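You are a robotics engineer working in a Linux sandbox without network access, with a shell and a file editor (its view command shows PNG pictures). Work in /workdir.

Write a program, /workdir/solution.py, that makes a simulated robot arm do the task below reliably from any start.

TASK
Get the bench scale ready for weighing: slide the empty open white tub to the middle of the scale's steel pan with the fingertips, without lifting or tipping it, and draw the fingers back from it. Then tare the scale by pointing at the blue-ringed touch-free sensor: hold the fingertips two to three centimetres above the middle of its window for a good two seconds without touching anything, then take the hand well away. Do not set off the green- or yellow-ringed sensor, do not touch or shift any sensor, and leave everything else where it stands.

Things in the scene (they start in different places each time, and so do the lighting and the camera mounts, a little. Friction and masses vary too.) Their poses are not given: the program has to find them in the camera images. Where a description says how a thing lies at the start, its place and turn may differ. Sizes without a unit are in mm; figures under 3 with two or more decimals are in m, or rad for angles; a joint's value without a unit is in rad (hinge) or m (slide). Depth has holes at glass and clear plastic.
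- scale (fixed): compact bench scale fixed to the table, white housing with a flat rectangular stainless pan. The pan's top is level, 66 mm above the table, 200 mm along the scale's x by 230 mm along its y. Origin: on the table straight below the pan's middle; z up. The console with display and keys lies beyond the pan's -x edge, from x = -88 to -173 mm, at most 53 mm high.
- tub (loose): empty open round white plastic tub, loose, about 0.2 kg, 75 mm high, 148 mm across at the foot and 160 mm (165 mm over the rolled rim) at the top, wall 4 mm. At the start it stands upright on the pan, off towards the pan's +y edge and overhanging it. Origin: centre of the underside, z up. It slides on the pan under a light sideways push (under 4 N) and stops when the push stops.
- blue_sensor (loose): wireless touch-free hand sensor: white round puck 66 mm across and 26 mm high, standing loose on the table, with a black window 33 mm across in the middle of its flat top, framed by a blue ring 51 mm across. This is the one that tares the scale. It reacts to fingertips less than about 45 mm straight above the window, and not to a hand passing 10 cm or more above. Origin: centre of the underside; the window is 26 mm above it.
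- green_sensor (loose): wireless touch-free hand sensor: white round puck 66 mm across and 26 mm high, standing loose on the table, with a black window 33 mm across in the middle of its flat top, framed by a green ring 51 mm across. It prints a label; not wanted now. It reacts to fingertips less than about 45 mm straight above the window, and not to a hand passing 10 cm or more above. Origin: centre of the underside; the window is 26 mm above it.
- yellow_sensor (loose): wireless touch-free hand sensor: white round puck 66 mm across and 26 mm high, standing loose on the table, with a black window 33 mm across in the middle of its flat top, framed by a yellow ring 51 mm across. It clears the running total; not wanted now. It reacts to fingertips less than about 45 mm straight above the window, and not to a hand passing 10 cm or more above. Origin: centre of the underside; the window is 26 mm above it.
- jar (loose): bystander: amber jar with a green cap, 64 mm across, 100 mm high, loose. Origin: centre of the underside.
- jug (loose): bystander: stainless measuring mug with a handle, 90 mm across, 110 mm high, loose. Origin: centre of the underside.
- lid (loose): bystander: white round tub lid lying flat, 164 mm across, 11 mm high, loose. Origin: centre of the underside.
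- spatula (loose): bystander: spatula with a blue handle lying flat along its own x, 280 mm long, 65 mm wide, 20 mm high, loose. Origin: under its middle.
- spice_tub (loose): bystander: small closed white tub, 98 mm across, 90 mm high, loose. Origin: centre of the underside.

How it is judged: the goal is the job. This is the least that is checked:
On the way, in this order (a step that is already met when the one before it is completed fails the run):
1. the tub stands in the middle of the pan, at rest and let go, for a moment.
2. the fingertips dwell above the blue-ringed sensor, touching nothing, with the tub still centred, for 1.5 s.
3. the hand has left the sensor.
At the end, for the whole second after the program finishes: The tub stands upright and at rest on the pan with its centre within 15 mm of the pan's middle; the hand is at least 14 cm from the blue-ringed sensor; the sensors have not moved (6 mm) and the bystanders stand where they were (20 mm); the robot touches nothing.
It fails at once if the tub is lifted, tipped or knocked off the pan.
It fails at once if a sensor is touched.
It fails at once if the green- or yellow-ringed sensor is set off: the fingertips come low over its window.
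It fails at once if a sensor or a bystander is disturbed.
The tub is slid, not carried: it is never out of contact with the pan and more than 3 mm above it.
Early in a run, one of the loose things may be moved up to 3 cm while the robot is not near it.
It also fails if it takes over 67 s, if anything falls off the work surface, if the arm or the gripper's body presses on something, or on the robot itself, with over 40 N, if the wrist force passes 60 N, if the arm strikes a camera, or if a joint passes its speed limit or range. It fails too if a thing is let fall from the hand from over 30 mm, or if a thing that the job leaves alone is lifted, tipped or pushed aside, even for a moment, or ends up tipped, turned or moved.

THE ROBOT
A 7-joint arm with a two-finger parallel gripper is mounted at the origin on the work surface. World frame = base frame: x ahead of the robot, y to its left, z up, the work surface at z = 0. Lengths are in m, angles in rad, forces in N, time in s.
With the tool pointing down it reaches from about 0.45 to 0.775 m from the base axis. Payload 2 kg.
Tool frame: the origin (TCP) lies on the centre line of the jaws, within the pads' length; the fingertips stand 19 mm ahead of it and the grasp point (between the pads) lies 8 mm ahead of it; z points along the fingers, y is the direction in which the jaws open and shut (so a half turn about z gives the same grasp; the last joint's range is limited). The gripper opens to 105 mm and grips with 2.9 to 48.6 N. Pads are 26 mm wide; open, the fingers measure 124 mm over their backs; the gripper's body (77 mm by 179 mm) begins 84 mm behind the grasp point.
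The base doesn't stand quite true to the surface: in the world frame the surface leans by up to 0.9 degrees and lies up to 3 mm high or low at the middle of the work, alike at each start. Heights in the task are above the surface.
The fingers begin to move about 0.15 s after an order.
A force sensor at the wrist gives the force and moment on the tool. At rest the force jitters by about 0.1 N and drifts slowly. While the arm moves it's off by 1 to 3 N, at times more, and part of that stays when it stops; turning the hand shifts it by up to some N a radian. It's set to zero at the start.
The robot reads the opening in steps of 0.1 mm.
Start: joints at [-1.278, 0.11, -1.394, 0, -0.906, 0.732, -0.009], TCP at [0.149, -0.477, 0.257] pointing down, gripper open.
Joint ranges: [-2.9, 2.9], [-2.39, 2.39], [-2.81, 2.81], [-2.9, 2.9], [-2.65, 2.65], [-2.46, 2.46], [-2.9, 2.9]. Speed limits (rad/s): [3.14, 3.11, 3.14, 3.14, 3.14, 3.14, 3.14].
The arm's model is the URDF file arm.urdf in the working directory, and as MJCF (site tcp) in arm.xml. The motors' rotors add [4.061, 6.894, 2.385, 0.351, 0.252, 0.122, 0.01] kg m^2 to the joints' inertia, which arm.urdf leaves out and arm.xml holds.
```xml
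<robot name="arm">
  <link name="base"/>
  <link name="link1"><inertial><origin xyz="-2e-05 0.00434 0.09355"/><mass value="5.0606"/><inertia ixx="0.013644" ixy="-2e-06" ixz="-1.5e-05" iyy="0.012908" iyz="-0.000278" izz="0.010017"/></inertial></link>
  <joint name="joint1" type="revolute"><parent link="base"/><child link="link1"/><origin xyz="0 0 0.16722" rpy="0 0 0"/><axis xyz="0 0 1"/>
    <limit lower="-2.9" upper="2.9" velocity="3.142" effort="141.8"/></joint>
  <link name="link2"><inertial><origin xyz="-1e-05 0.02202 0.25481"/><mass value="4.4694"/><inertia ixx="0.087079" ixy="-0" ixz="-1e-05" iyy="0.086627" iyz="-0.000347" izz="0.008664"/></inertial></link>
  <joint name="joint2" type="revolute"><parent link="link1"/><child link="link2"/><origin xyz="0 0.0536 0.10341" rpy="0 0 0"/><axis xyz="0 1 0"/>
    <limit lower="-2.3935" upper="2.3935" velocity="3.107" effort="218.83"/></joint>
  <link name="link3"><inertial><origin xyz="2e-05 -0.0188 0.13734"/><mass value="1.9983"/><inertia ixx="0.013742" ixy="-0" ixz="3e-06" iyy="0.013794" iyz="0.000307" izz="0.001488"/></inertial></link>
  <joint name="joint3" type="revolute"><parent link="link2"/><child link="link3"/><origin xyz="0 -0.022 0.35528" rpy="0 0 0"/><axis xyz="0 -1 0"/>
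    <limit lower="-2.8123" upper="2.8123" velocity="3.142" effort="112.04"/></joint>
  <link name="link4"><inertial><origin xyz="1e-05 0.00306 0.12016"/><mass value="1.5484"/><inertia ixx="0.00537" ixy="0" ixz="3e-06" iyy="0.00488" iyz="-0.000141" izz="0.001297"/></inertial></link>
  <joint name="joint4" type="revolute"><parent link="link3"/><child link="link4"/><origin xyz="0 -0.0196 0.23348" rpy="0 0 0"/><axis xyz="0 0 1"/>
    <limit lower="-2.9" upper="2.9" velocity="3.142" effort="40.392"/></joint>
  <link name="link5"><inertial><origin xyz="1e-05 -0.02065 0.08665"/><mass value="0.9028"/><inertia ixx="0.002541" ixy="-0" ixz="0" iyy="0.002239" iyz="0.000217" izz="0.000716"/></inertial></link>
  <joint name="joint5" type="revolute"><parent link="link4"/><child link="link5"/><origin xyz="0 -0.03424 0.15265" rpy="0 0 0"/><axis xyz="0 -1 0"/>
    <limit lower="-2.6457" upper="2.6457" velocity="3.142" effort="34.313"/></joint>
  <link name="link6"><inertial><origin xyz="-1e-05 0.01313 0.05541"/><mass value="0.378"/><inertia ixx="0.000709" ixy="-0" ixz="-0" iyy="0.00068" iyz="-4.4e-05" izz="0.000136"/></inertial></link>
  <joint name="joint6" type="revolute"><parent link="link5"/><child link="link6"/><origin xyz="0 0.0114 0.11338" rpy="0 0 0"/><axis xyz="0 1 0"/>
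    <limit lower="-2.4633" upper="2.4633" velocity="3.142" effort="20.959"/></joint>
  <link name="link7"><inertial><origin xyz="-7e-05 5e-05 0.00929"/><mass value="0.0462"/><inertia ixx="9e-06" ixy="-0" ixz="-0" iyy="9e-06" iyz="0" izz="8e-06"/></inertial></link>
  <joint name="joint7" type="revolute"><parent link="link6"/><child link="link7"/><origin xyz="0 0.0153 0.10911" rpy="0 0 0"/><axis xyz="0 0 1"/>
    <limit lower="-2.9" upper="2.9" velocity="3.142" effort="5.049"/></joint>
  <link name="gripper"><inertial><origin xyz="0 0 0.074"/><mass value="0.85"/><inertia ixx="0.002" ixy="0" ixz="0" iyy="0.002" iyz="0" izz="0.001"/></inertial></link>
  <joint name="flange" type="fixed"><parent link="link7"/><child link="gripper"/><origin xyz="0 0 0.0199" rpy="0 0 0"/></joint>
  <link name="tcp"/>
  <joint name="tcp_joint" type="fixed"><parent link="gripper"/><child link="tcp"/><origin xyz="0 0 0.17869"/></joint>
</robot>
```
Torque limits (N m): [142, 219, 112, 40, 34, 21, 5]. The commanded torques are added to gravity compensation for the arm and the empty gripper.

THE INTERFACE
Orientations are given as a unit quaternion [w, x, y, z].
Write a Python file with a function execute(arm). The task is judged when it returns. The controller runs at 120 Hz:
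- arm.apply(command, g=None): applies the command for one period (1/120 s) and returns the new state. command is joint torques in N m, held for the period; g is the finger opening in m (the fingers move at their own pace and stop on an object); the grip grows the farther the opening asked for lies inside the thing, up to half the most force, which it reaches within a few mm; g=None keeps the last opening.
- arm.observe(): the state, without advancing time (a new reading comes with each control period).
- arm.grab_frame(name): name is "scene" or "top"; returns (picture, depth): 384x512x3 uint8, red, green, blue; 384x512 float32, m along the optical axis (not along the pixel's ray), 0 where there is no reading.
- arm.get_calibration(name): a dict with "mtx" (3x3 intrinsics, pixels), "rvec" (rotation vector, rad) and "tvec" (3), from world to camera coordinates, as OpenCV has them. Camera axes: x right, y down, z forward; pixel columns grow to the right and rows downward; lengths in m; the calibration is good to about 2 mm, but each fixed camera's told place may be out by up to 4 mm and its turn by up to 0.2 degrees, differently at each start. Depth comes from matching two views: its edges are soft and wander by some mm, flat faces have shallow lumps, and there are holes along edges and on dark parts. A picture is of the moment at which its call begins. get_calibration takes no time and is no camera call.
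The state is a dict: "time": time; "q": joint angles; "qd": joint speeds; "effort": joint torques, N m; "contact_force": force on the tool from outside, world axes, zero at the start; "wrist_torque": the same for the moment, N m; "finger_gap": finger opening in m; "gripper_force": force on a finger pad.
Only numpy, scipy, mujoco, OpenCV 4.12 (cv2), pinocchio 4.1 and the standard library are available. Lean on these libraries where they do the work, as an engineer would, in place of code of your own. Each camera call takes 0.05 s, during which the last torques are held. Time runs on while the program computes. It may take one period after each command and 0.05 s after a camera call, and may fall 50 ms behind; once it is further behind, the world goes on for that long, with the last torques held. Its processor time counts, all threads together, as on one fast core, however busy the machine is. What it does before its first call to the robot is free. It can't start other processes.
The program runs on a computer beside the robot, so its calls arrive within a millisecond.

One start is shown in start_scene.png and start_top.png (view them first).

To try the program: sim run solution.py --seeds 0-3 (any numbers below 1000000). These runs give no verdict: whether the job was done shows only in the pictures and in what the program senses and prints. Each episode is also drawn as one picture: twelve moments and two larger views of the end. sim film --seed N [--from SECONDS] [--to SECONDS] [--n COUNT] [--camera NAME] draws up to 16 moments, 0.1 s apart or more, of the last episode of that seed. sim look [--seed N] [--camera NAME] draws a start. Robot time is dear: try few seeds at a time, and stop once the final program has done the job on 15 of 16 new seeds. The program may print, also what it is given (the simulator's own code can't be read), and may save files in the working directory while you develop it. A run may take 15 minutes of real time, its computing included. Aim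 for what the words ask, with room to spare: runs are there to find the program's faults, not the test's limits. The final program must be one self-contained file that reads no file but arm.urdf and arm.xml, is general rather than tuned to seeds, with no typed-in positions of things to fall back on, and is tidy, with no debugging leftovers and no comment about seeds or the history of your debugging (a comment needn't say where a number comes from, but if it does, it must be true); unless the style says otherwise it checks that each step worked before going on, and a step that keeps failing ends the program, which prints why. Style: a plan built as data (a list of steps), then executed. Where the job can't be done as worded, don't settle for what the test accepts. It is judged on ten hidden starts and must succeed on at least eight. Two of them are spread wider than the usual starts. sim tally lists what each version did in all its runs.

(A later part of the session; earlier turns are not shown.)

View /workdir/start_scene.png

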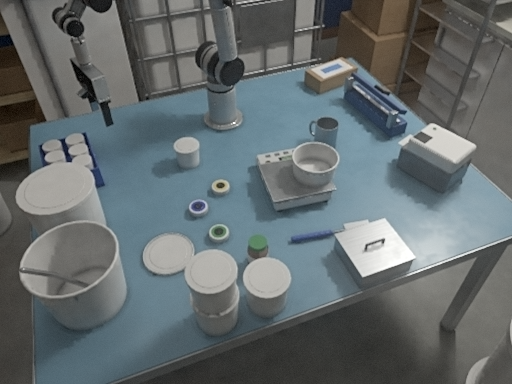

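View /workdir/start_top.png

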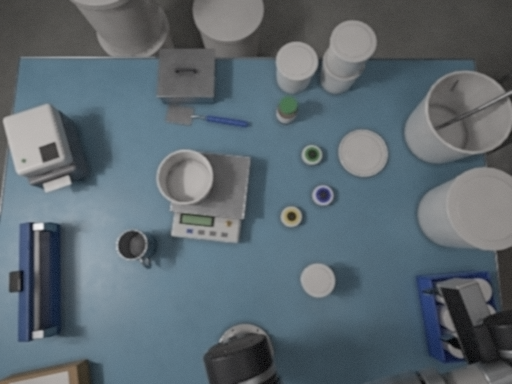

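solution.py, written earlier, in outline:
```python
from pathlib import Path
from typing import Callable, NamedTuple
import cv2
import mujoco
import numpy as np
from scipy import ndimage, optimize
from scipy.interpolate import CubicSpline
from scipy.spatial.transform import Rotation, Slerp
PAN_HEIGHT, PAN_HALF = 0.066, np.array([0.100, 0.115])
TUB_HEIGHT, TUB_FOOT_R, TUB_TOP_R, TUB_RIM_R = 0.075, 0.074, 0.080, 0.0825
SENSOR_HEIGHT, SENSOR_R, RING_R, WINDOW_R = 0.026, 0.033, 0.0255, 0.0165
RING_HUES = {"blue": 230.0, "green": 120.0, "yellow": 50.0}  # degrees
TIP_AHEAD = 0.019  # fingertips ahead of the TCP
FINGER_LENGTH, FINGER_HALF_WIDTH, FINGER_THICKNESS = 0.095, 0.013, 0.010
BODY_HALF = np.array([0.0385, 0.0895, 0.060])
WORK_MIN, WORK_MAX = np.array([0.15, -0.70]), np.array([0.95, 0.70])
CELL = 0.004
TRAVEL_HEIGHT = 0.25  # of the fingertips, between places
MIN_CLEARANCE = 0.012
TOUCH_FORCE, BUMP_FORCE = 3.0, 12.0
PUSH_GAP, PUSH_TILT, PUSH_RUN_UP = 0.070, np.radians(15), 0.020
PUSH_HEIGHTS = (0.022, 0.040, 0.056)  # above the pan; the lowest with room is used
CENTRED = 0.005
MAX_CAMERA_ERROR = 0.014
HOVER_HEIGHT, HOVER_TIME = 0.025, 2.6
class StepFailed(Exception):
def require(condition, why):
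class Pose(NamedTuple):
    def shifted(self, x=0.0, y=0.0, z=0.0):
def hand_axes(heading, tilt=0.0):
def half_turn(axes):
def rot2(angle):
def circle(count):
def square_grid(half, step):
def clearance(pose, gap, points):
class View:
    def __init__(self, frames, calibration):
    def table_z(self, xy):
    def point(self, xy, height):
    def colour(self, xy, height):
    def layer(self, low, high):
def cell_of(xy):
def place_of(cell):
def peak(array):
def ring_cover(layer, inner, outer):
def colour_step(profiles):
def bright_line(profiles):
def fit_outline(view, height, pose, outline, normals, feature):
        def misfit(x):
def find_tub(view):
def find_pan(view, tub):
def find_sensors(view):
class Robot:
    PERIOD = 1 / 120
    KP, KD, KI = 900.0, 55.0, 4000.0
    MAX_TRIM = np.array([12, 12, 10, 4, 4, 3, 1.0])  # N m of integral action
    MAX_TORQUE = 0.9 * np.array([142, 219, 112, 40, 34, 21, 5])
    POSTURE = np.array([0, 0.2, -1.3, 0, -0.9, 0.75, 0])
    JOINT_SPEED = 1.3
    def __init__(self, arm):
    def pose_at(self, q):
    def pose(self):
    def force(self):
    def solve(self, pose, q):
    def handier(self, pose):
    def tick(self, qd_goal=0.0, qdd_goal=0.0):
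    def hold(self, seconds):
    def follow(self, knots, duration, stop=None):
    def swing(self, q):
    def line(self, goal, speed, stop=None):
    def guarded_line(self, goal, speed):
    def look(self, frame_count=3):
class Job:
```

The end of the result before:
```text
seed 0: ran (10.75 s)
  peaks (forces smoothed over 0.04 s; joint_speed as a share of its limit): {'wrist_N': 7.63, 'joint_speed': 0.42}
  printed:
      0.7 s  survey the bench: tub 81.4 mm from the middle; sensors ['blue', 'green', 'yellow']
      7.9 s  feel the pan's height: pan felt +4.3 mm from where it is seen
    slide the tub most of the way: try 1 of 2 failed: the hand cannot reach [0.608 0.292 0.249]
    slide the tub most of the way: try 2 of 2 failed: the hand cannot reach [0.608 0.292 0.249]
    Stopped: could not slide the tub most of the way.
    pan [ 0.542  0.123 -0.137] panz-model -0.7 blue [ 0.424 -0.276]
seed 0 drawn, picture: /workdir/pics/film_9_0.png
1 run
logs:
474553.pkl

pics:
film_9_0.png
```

```bash
cd /workdir; cat > t2.py <<'E'
from solution import *
import pickle
np.set_printoptions(suppress=True,precision=3,linewidth=150)
d=pickle.load(open('logs/474553.pkl','rb'));L=d['log']
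class A:
    def observe(s): return dict(q=L[-1,1:8])
r=Robot(A());print(r.q_goal)
dr=d['pan'][:2]-d['tub']
p=r.handier(Pose(np.array([.608,.292,.249]),hand_axes(np.arctan2(dr[1],dr[0]),PUSH_TILT)));print(p)
import solution
solution.require=lambda c,w:print(c)
q=r.solve(p,r.q_goal);print(q,r.pose_at(q))
for l in L[::12]:
    print(l[0].round(2),(r.pose_at(l[1:8]).tip*1000).round(1),((r.pose_at(l[1:8]).tip-r.pose_at(l[8:15]).tip)*1000).round(1),l[15:18],l[18].round(4),(1000*(l[1:8]-l[8:15])).round(1))
print([(a.round(2),b.round(3)) for a,b in zip(L[:-1,0],np.diff(L[:,0])) if b>.01])
E
python3 t2.py
```

View /workdir/pics/film_9_0.png

```text
[ 0.086  0.002 -1.475  0.    -0.967  0.698  2.088]
Pose(tip=array([0.608, 0.292, 0.249]), axes=array([[-0.351, -0.932, -0.094],
       [-0.9  ,  0.363, -0.241],
       [ 0.259,  0.   , -0.966]]))
False
[ 0.536  0.821 -0.504 -0.178 -0.646  1.372  5.559] Pose(tip=array([0.608, 0.292, 0.249]), axes=array([[-0.351, -0.932, -0.094],
       [-0.9  ,  0.363, -0.241],
       [ 0.259,  0.   , -0.966]]))
0.01 [ 148.6 -477.1  237.9] [ 0.  0. -0.] [-0.105 -0.016 -0.017] 0.1051 [ 0.   0.  -0.   0.   0.   0.1 -0. ]
0.11 [ 148.6 -477.1  237.9] [-0.  0. -0.] [-0.035  0.065 -0.016] 0.1051 [-0.   0.  -0.1  0.  -0.   0.  -0. ]
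0.21 [ 148.6 -477.1  237.9] [-0.  0. -0.] [-0.017  0.014  0.008] 0.1051 [ 0.  0. -0. -0. -0.  0. -0.]
0.41 [ 148.6 -477.1  237.9] [ 0.  0. -0.] [-0.128 -0.06  -0.001] 0.1051 [ 0.  0. -0.  0. -0.  0. -0.]
0.56 [ 148.6 -477.1  237.9] [ 0.  0. -0.] [-0.145 -0.027 -0.005] 0.1051 [ 0.  0. -0.  0. -0.  0. -0.]
0.66 [ 148.6 -477.1  237.9] [ 0.  0. -0.] [-0.085  0.003 -0.036] 0.1051 [ 0.  0. -0. -0.  0.  0. -0.]
0.76 [ 148.6 -477.2  237.9] [-0.1 -0.  -0. ] [-0.027  0.053  0.02 ] 0.1051 [-0.1  0.   0.  -0.   0.   0.  -0.3]
0.86 [ 149.  -477.   237.9] [-0.5 -0.2 -0. ] [-0.178 -0.53   0.018] 0.1004 [-1.2  0.2  0.1 -0.   0.1  0.1 -3.3]
0.96 [ 152.2 -476.   237.9] [-0.2 -0.3 -0.1] [-0.826 -0.367 -0.137] 0.085 [ -0.5   0.7   0.5  -0.    0.3   0.3 -12.6]
1.06 [ 158.4 -473.9  238.2] [ 0.4 -0.5  0.1] [-0.567  0.38  -0.193] 0.0678 [  0.5   1.    1.3  -0.    0.8   0.7 -18. ]
1.16 [ 167.9 -470.4  238.7] [ 1.  -0.6  0.6] [-0.257 -0.01  -0.088] 0.0504 [  1.5   0.6   1.7  -0.    1.6   1.2 -12.7]
1.26 [ 180.7 -464.6  238.8] [ 1.3 -0.4  0.5] [-0.766 -0.133 -0.081] 0.033 [ 2.3  0.3  0.9 -0.   2.8  2.  -7.1]
1.36 [ 196.9 -456.   238.9] [1.4 0.5 0.4] [-0.326  1.203 -0.903] 0.0156 [ 3.  -0.   0.4 -0.   2.3  3.1 -3. ]
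1.46 [ 216.4 -444.6  239. ] [1.4 1.5 0.2] [-0.172 -0.51  -0.705] 0.0025 [ 3.8 -0.2  0.1 -0.   1.6  4.4 -0.3]
1.56 [ 238.9 -430.5  239.3] [1.3 2.2 0.2] [-0.801  0.188  0.286] 0.0004 [ 4.5 -0.3 -0.1 -0.   1.2  5.5  1.5]
1.66 [ 264.  -413.8  239.5] [1.6 2.1 0.1] [ 0.602 -0.549  0.676] 0.0004 [ 5.1 -0.4 -0.3 -0.   0.6  3.4  2.9]
1.76 [ 290.6 -393.5  239.9] [1.9 2.1 0.1] [ 0.063  0.046 -0.848] 0.0004 [ 5.7 -0.5 -0.3  0.   0.2  1.7  4.1]
1.86 [ 317.6 -369.2  240.2] [2.  2.3 0.1] [ 1.622 -1.509 -0.407] 0.0004 [ 6.2 -0.5 -0.4  0.  -0.   0.8  5.3]
1.96 [ 344.  -341.5  240.6] [2.  2.4 0. ] [ 1.819 -1.587 -0.215] 0.0004 [ 6.4 -0.5 -0.4  0.  -0.2  0.3  6.4]
2.06 [ 369.  -310.5  241. ] [1.9 2.6 0.1] [ 1.289 -0.435  0.128] 0.0004 [ 6.6 -0.5 -0.4  0.  -0.3  0.1  7.5]
2.16 [ 391.8 -276.8  241.4] [1.7 2.8 0. ] [ 0.379 -0.413 -0.596] 0.0004 [ 6.7 -0.6 -0.4  0.1 -0.3 -0.1  8.4]
2.26 [ 411.6 -241.4  241.8] [1.4 2.9 0. ] [ 1.95  -0.027  0.895] 0.0004 [ 6.7 -0.5 -0.4  0.1 -0.3 -0.1  9.3]
2.36 [ 428.  -205.   242.1] [1.2 2.9 0. ] [ 0.945 -0.198 -0.344] 0.0004 [ 6.5 -0.5 -0.4  0.  -0.3 -0.1 10. ]
2.46 [ 440.9 -168.6  242.5] [0.9 2.9 0. ] [ 1.299 -0.48  -0.652] 0.0004 [ 6.3 -0.5 -0.5  0.  -0.3 -0.2 10.6]
2.56 [ 450.4 -133.3  242.8] [0.6 2.8 0. ] [ 1.517 -0.547  0.463] 0.0004 [ 6.  -0.5 -0.4  0.1 -0.3 -0.2 10.9]
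2.66 [456.7 -99.9 243.1] [0.4 2.6 0. ] [ 1.91  -0.491 -0.178] 0.0004 [ 5.6 -0.5 -0.4  0.1 -0.3 -0.2 11.1]
2.76 [460.3 -69.2 243.3] [0.2 2.4 0. ] [ 2.79   0.686 -1.148] 0.0004 [ 5.1 -0.4 -0.4  0.1 -0.2 -0.2 11.1]
2.86 [461.8 -41.8 243.5] [0.1 2.2 0. ] [ 1.81  -1.052  0.178] 0.0004 [ 4.6 -0.4 -0.3  0.1 -0.2 -0.2 10.9]
2.96 [461.7 -18.2 243.7] [-0.   1.9  0. ] [ 1.512 -0.591  0.405] 0.0004 [ 4.  -0.3 -0.2  0.1 -0.2 -0.2 10.4]
3.06 [460.8   1.4 243.8] [-0.1  1.6  0. ] [ 2.028 -0.585  0.717] 0.0004 [ 3.3 -0.3 -0.2  0.1 -0.1 -0.1  9.9]
3.16 [459.4  17.  244. ] [-0.1  1.3  0. ] [ 1.5   -0.8   -0.539] 0.0004 [ 2.7 -0.2 -0.2  0.1 -0.1 -0.1  9.1]
3.26 [458.1  28.5 244. ] [-0.1  1.  -0. ] [ 2.196 -0.675  0.035] 0.0004 [ 2.  -0.1 -0.2  0.1 -0.1 -0.1  8.1]
3.36 [457.   36.4 244.1] [-0.1  0.7 -0. ] [ 1.724 -1.358 -0.327] 0.0004 [ 1.4 -0.1 -0.1  0.1 -0.1 -0.1  7.1]
3.46 [456.2  41.2 244.1] [-0.   0.4  0. ] [ 1.78  -0.848  0.136] 0.0004 [ 0.9 -0.1 -0.1  0.1  0.  -0.   6. ]
3.56 [455.9  43.4 244.1] [-0.   0.2 -0. ] [ 1.861 -1.191 -0.226] 0.0004 [ 0.5 -0.  -0.1  0.1 -0.  -0.   4.8]
3.66 [455.8  43.9 244.1] [-0.   0.1  0. ] [ 1.838 -1.223 -0.208] 0.0004 [ 0.2 -0.   0.   0.1 -0.  -0.   3.6]
3.76 [455.8  43.9 244.1] [-0.   0.1  0. ] [ 1.824 -1.166 -0.238] 0.0004 [ 0.2  0.   0.   0.1 -0.1  0.   3.5]
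3.86 [455.5  43.9 243.2] [-0.3  0.1 -0.1] [ 2.041 -1.172  0.3  ] 0.0004 [ 0.2 -0.2 -0.4  0.1 -0.5 -0.3  3.6]
3.96 [454.7  43.8 238.6] [-1.1 -0.  -0.3] [ 1.86  -0.758  0.34 ] 0.0004 [ 0.1 -1.2 -1.3  0.1 -3.3 -2.3  3.5]
4.06 [453.5  43.7 228.4] [-2.3 -0.1 -0.6] [ 1.869 -1.323  1.273] 0.0004 [ 0.2 -1.9 -2.1  0.1 -7.2 -4.4  3.6]
4.16 [454.1  43.8 212.5] [-1.7 -0.  -1.1] [ 2.074 -2.602  0.109] 0.0004 [ 0.2 -0.9 -2.7  0.1 -4.7 -4.1  3.6]
4.26 [454.8  43.8 192. ] [-1.  -0.  -1.5] [ 2.102 -1.805  0.979] 0.0004 [ 0.2  0.1 -3.1  0.  -1.9 -3.5  3.6]
4.36 [455.2  43.9 168.5] [-0.5  0.1 -1.8] [ 1.751 -1.133 -0.529] 0.0004 [ 0.2  0.8 -3.2  0.1 -0.  -3.1  3.6]
4.46 [455.5  43.9 144.1] [-0.3  0.1 -1.9] [ 2.587 -0.48  -0.758] 0.0004 [ 0.2  1.2 -3.1  0.1  0.9 -2.9  3.6]
4.56 [455.6  43.9 121.2] [-0.2  0.1 -1.8] [ 2.409 -0.103 -0.935] 0.0004 [ 0.2  1.4 -2.7  0.1  1.3 -2.6  3.6]
4.66 [455.7  43.9 101.7] [-0.1  0.1 -1.5] [ 2.27  -1.612 -0.563] 0.0004 [ 0.1  1.3 -2.2  0.1  1.3 -2.3  3.6]
4.76 [455.8  43.9  87.2] [-0.   0.1 -1.1] [ 1.7  -1.53 -0.31] 0.0004 [ 0.2  1.  -1.6  0.1  1.1 -1.8  3.5]
4.86 [455.9  43.9  78.3] [ 0.1  0.1 -0.6] [ 2.117 -1.442 -0.634] 0.0004 [ 0.2  0.5 -1.   0.   0.7 -1.2  3.6]
4.96 [455.9  43.9  74.6] [ 0.1  0.1 -0.2] [ 1.897 -1.004 -0.239] 0.0004 [ 0.2  0.1 -0.5  0.1  0.4 -0.8  3.6]
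5.06 [455.9  43.9  74.1] [ 0.1  0.1 -0.1] [ 1.814 -1.051 -0.176] 0.0004 [ 0.2 -0.  -0.3  0.1  0.2 -0.5  3.6]
5.16 [455.9  43.9  74.1] [ 0.1  0.1 -0.1] [ 1.668 -1.124 -0.128] 0.0004 [ 0.2 -0.  -0.3  0.   0.2 -0.5  3.6]
5.26 [455.9  43.9  74.1] [ 0.1  0.1 -0.1] [ 1.798 -1.122  0.006] 0.0004 [ 0.1 -0.  -0.2  0.1  0.2 -0.5  3.6]
5.36 [455.9  43.9  74.1] [ 0.1  0.1 -0.1] [ 1.779 -1.059  0.106] 0.0004 [ 0.1 -0.  -0.3  0.1  0.2 -0.5  3.6]
5.46 [455.9  43.9  74.1] [ 0.1  0.1 -0.1] [ 1.747 -1.199 -0.03 ] 0.0004 [ 0.2 -0.1 -0.2  0.1  0.2 -0.4  3.5]
5.56 [455.9  43.9  74.1] [0.1 0.1 0. ] [ 1.851 -1.112  0.069] 0.0004 [ 0.2 -0.2 -0.1  0.1  0.1 -0.4  3.6]
5.66 [455.8  43.9  73.9] [ 0.   0.1 -0. ] [ 1.943 -1.05  -0.048] 0.0004 [ 0.1  0.   0.   0.1 -0.1 -0.2  3.6]
5.76 [455.8  43.9  73.7] [-0.   0.1  0.1] [ 1.983 -1.155  0.087] 0.0004 [ 0.2  0.1  0.4  0.  -0.3  0.2  3.6]
5.86 [455.3  43.9  73.3] [-0.5  0.   0. ] [ 1.85  -1.021 -0.029] 0.0004 [ 0.1  0.1  0.2  0.1 -0.7  0.7  3.6]
5.96 [455.4  43.9  72.8] [-0.4  0.1 -0. ] [ 2.006 -1.015 -0.039] 0.0004 [0.2 0.1 0.  0.1 0.1 1.3 3.5]
6.06 [455.8  43.9  72.1] [-0.   0.1 -0. ] [ 2.035 -0.96   0.005] 0.0004 [ 0.2  0.1 -0.1  0.1  0.2  0.2  3.6]
6.16 [455.9  43.9  71.3] [ 0.1  0.1 -0.1] [ 1.8   -0.955  0.038] 0.0004 [ 0.1  0.1 -0.   0.1  0.1 -0.4  3.5]
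6.26 [455.9  43.9  70.4] [ 0.1  0.1 -0.1] [ 1.687 -1.207  0.014] 0.0004 [ 0.2  0.1 -0.1  0.1  0.1 -0.4  3.6]
6.36 [455.8  43.9  69.4] [ 0.   0.1 -0.1] [ 1.971 -1.052  0.01 ] 0.0004 [ 0.2  0.1 -0.1  0.   0.1 -0.3  3.5]
6.46 [455.8  43.9  68.3] [ 0.   0.1 -0.1] [ 1.855 -1.095  0.012] 0.0004 [ 0.2  0.1 -0.1  0.1  0.1 -0.2  3.6]
6.56 [455.8  43.9  67. ] [-0.   0.1 -0.1] [ 1.513 -1.414  0.03 ] 0.0004 [ 0.1  0.1 -0.1  0.1  0.1 -0.2  3.5]
6.66 [455.8  43.9  65.7] [ 0.   0.1 -0.1] [ 2.225 -0.941  0.121] 0.0004 [ 0.2  0.1 -0.1  0.1  0.1 -0.1  3.6]
6.76 [455.8  43.9  64.5] [0. 0. 0.] [-0.093 -0.832 11.618] 0.0004 [ 0.  -0.   0.1  0.   0.   0.1  0. ]
6.86 [455.8  43.9  64.4] [-0.   0.  -0.3] [-0.038 -0.992  7.633] 0.0004 [ 0.   0.4 -0.4  0.   0.4 -0.4 -0. ]
6.96 [457.9  44.1  67.3] [ 2.1  0.2 -1.7] [ 0.955 -1.367 -0.813] 0.0004 [ 0.   1.6 -3.   0.   4.8 -6.3 -0. ]
7.06 [460.7  44.3  80.2] [ 4.9  0.4 -0.5] [ 1.88  -1.18  -0.336] 0.0004 [ 0.   0.2 -1.8  0.   6.3 -9.8 -0. ]
7.16 [459.2  44.2 101. ] [3.4 0.3 0.8] [2.334 0.185 0.889] 0.0004 [ 0.  -1.   0.4  0.1  3.1 -5.3 -0. ]
7.26 [457.7  44.1 127.8] [1.9 0.2 1.7] [ 1.71  -0.262 -0.73 ] 0.0004 [ 0.  -1.5  2.1  0.   0.6 -1.3  0. ]
7.36 [456.8  44.  157.6] [1.  0.1 2.1] [ 2.303 -1.093  0.557] 0.0004 [-0.  -1.5  3.3  0.  -0.8  1.  -0. ]
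7.46 [456.3  44.  186.9] [0.5 0.1 2.1] [1.694 0.084 0.413] 0.0004 [ 0.  -1.1  3.6  0.  -1.2  2.1  0. ]
7.56 [456.   43.9 212. ] [0.2 0.  1.8] [ 2.3   -0.626  0.199] 0.0004 [ 0.  -0.6  3.4  0.  -1.1  2.3 -0. ]
7.66 [455.9  43.9 230.5] [0.1 0.  1.3] [ 1.465 -1.33   0.494] 0.0004 [-0.  -0.3  2.6  0.  -0.8  2.  -0. ]
7.76 [455.7  43.9 240.8] [-0.1  0.   0.7] [ 1.697 -0.824  0.874] 0.0004 [ 0.  -0.1  1.4  0.  -0.6  1.4  0. ]
7.86 [455.7  43.9 244.2] [-0.1  0.   0.3] [ 2.052 -1.118  0.458] 0.0004 [ 0.   0.   0.6  0.  -0.3  0.8 -0. ]
7.96 [455.7  43.9 244.3] [-0.1  0.   0.2] [ 1.93  -1.105  0.023] 0.0004 [ 0.   0.   0.4  0.1 -0.2  0.7 -0. ]
8.06 [455.8  43.9 244.5] [0.  0.  0.1] [ 1.856 -0.992 -0.279] 0.0004 [ 0.   0.   0.3  0.  -0.   0.3  0. ]
8.16 [455.9  43.9 245.7] [0.1 0.  0.2] [ 1.688 -1.125 -0.11 ] 0.01 [ 0.   0.   0.4  0.  -0.1  0.2 -0. ]
8.26 [455.7  43.9 247.2] [-0.1  0.   0.2] [ 2.066 -1.238 -0.037] 0.0264 [ 0.  -0.1  0.3  0.  -0.2  0.4 -0. ]
8.36 [455.7  43.9 248.3] [-0.1  0.   0.1] [ 1.772 -1.448  0.091] 0.0437 [ 0.  -0.1  0.1  0.1 -0.1  0.2 -0. ]
8.46 [455.7  43.9 248.5] [-0.1  0.   0. ] [ 1.772 -1.079 -0.017] 0.061 [ 0.  -0.   0.   0.  -0.1  0.1 -0. ]
8.56 [455.7  43.9 248.5] [-0.1  0.   0. ] [ 1.874 -1.082  0.034] 0.069 [ 0.  -0.   0.1  0.  -0.1  0.2 -0. ]
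8.66 [455.7  43.9 248.5] [-0.1  0.   0. ] [ 1.777 -1.131 -0.123] 0.0699 [ 0.  -0.   0.   0.  -0.1  0.2 -0. ]
8.76 [455.7  43.9 248.5] [-0.1  0.   0. ] [ 1.836 -1.056 -0.004] 0.07 [ 0.  -0.   0.   0.  -0.   0.2  0. ]
8.86 [455.7  43.9 248.5] [-0.1  0.   0. ] [ 1.83  -1.156 -0.111] 0.07 [ 0.  -0.  -0.   0.   0.   0.2  0. ]
8.96 [455.7  43.9 248.4] [-0.1  0.   0. ] [ 1.922 -1.12  -0.003] 0.07 [ 0.  -0.  -0.   0.   0.1  0.2 -0.1]
9.06 [455.7  43.9 248.5] [-0.1  0.   0. ] [ 1.796 -1.075 -0.049] 0.07 [ 0.  -0.   0.   0.1  0.   0.2 -0. ]
9.16 [455.7  43.9 248.4] [-0.1  0.   0. ] [ 1.853 -1.099 -0.016] 0.07 [ 0.  -0.  -0.   0.   0.   0.2 -0. ]
9.26 [455.7  43.9 248.5] [-0.1  0.   0. ] [ 1.729 -1.148 -0.021] 0.07 [ 0.  -0.  -0.   0.   0.   0.2 -0. ]
[(np.float64(0.25), np.float64(0.058)), (np.float64(0.33), np.float64(0.058)), (np.float64(0.42), np.float64(0.058))]
```

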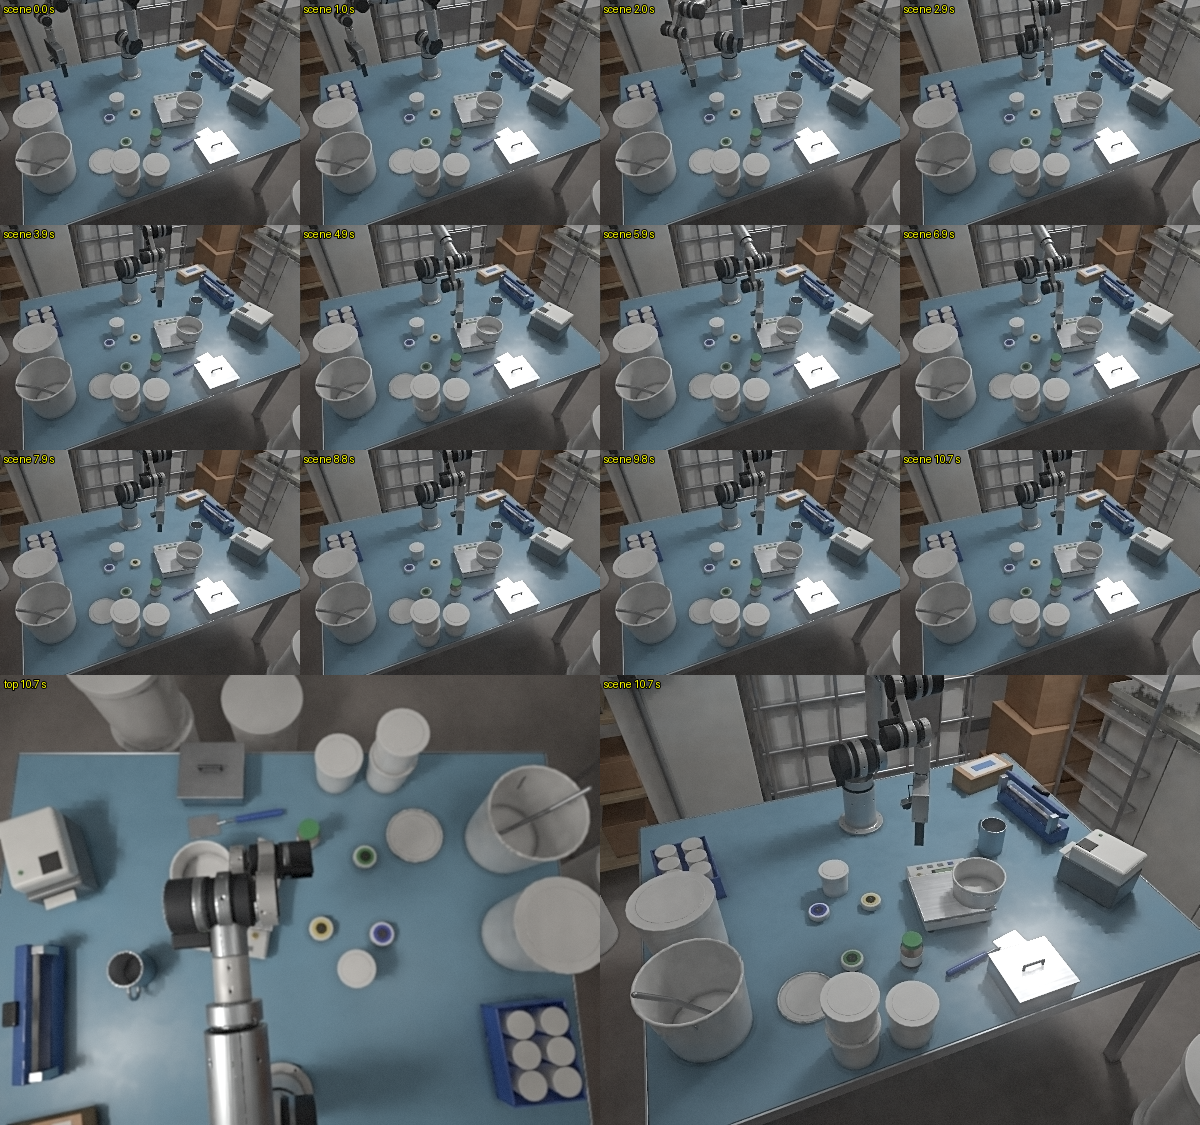

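```bash
cd /workdir; cat > t3.py <<'E'
from solution import *
import pickle,glob,sys
np.set_printoptions(suppress=True,precision=3,linewidth=150)
d=pickle.load(open('logs/474553.pkl','rb'));L=d['log']
m=mujoco.MjModel.from_xml_path('arm.xml');m.opt.gravity[:]=0;D=mujoco.MjData(m)
L=L[L[:,0]>.6];q=ndimage.gaussian_filter1d(L[:,1:8],3,axis=0);v=np.gradient(q,1/120,axis=0);a=np.gradient(v,1/120,axis=0)
tau=ndimage.gaussian_filter1d(L[:,19:26],3,axis=0);res=[]
for i in range(len(q)):
    D.qpos[:]=q[i];D.qvel[:]=v[i];D.qacc[:]=a[i];mujoco.mj_inverse(m,D);res.append(tau[i]-D.qfrc_inverse)
res=np.array(res)
for j in range(7):
    k=abs(v[:,j])>.02
    if k.sum()>20: print(j,np.linalg.lstsq(np.c_[np.sign(v[k,j]),v[k,j]],res[k,j],rcond=None)[0],k.sum())
M=np.zeros((7,7));mujoco.mj_fullM(m,M,D.qM) if hasattr(D,'qM') else 0;print(M.diagonal())
im=np.mean([f[0] for f in d['scene']],0).astype(np.uint8)[...,::-1]
cv2.imwrite('z.png',cv2.resize(im[0:170,200:370],None,fx=5,fy=5,interpolation=cv2.INTER_CUBIC))
V=View(d['scene'],d['scal'])
class A:
    def observe(s): return dict(q=L[-1,1:8])
p=Robot(A()).pose;loc=(V.point(V.xy,V.height)-p.tip)@p.axes
for z in np.arange(0.01,-.25,-.015):
    k=(abs(loc[:,2]-z)<.0075)&(abs(loc[:,:2]).max(1)<.14)
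    if k.sum()>3:print(z.round(3),np.percentile(loc[k,0],[2,98]),np.percentile(loc[k,1],[2,98]))
E
python3 t3.py
```

View /workdir/z.png

```text
0 [8.325 6.568] 330
1 [11.583  9.773] 464
2 [6.717 5.746] 520
4 [1.596 0.586] 415
5 [1.168 0.534] 413
6 [0.245 0.21 ] 315
Traceback (most recent call last):
  File "/workdir/t3.py", line 14, in <module>
    M=np.zeros((7,7));mujoco.mj_fullM(m,M,D.qM) if hasattr(D,'qM') else 0;print(M.diagonal())
                      ~~~~~~~~~~~~~~~^^^^^^^^^^
TypeError: mj_fullM(): incompatible function arguments. The following argument types are supported:
    1. (m: mujoco._structs.MjModel, d: mujoco._structs.MjData, dst: typing.Annotated[numpy.typing.NDArray[numpy.float64], "[m, n]", "flags.writeable", "flags.c_contiguous"]) -> None

Invoked with: <mujoco._structs.MjModel object at 0x7f42db864230>, array([[0., 0., 0., 0., 0., 0., 0.],
       [0., 0., 0., 0., 0., 0., 0.],
       [0., 0., 0., 0., 0., 0., 0.],
       [0., 0., 0., 0., 0., 0., 0.],
       [0., 0., 0., 0., 0., 0., 0.],
       [0., 0., 0., 0., 0., 0., 0.],
       [0., 0., 0., 0., 0., 0., 0.]]), array([ 4.801,  8.597, -0.093,  3.137, -0.682,  0.001,  0.449, -0.024,  0.026,  0.175,  0.351, -0.003,  0.141, -0.01 ,  0.001,  0.162, -0.057,
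       -0.   , -0.05 , -0.021,  0.001,  0.011,  0.   , -0.   , -0.   , -0.   , -0.   , -0.001])
```

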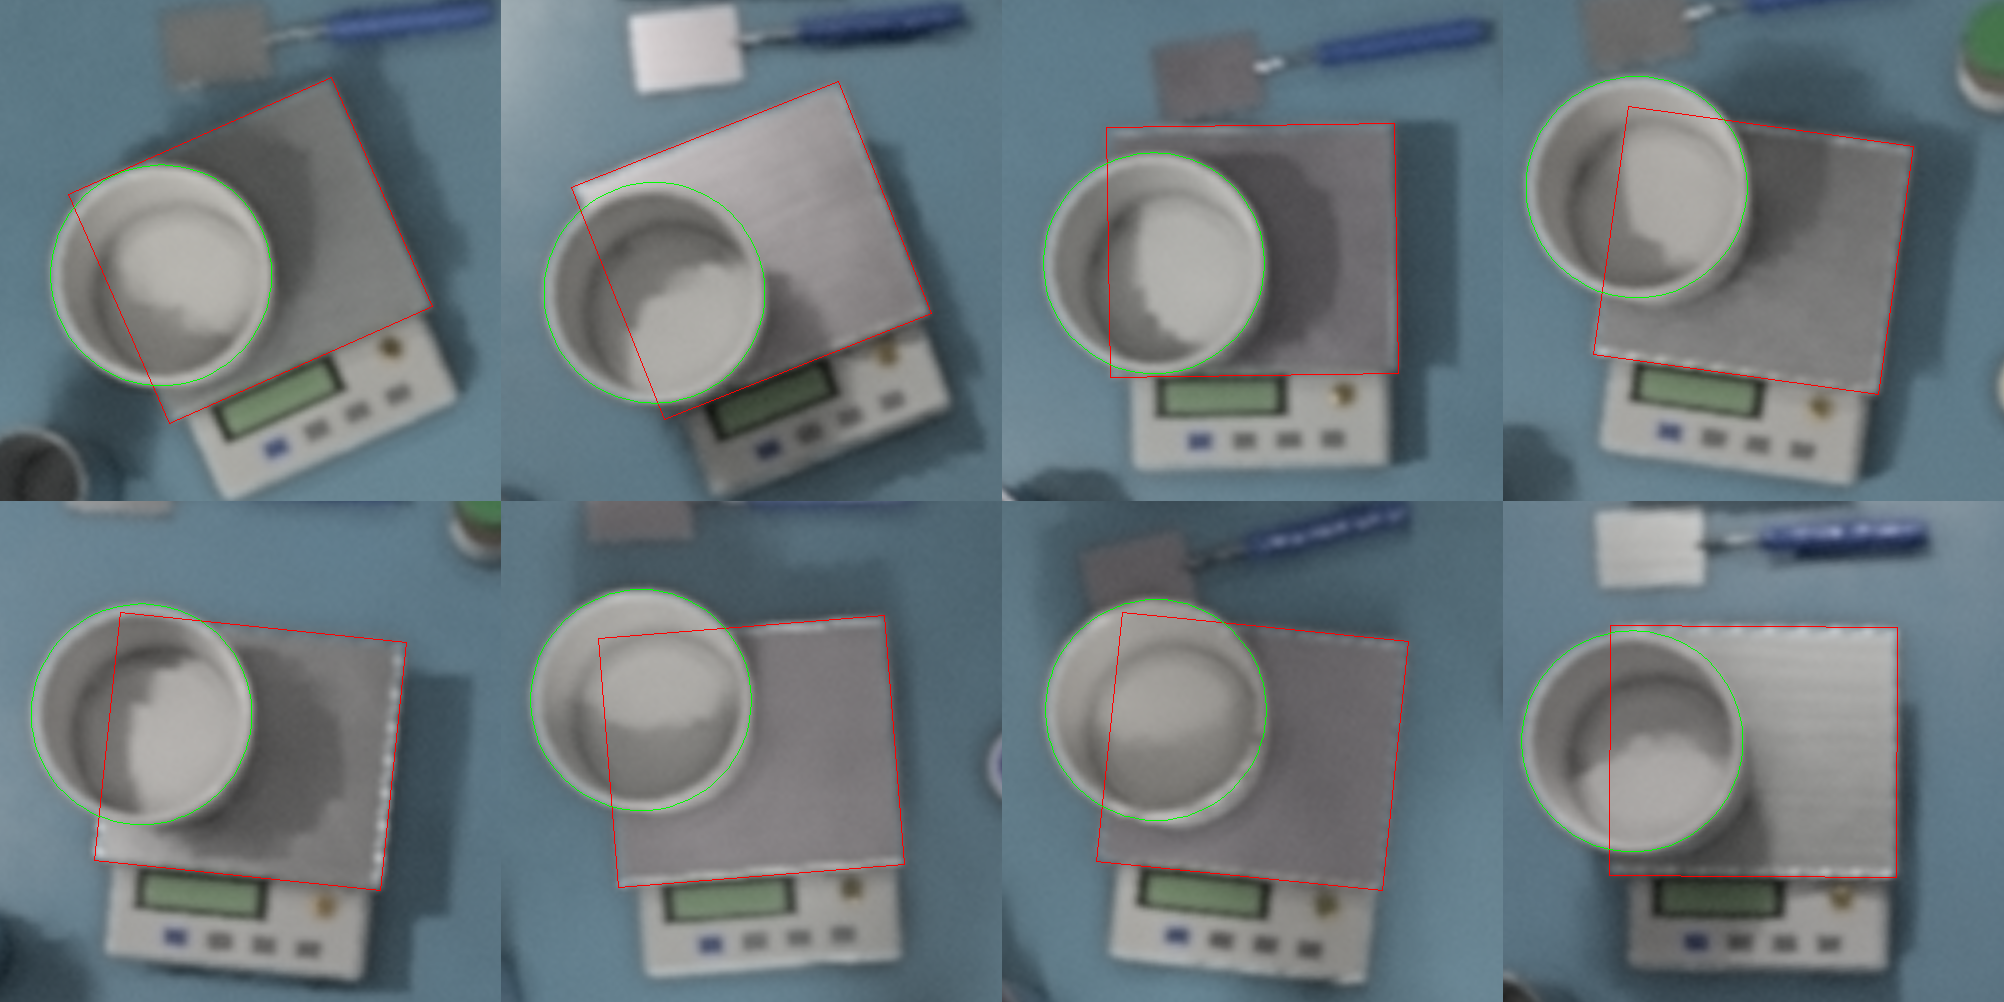

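```bash
cd /workdir; sed -i '/mj_fullM/d' t3.py; python3 t3.py
```

View /workdir/z.png

```text
0 [8.325 6.568] 330
1 [11.583  9.773] 464
2 [6.717 5.746] 520
4 [1.596 0.586] 415
5 [1.168 0.534] 413
6 [0.245 0.21 ] 315
0.01 [-0.005  0.01 ] [-0.043  0.022]
-0.005 [-0.009  0.006] [0.005 0.034]
-0.02 [-0.009  0.007] [0.005 0.045]
-0.035 [-0.009  0.005] [0.018 0.046]
-0.05 [-0.01   0.006] [0.026 0.048]
-0.065 [-0.01   0.006] [0.028 0.052]
-0.08 [-0.01   0.004] [0.038 0.052]
-0.095 [-0.042  0.004] [-0.021  0.059]
-0.11 [-0.051  0.008] [-0.023  0.077]
-0.125 [-0.046  0.013] [-0.012  0.087]
-0.14 [-0.037  0.013] [0.002 0.093]
-0.155 [-0.024  0.016] [0.038 0.092]
-0.17 [-0.022  0.018] [-0.102  0.093]
-0.185 [-0.02   0.016] [-0.012  0.093]
-0.2 [-0.018  0.013] [-0.     0.093]
-0.215 [-0.018  0.014] [-0.02   0.071]
-0.23 [-0.015  0.019] [-0.073  0.023]
-0.245 [-0.015  0.013] [-0.013  0.025]
```

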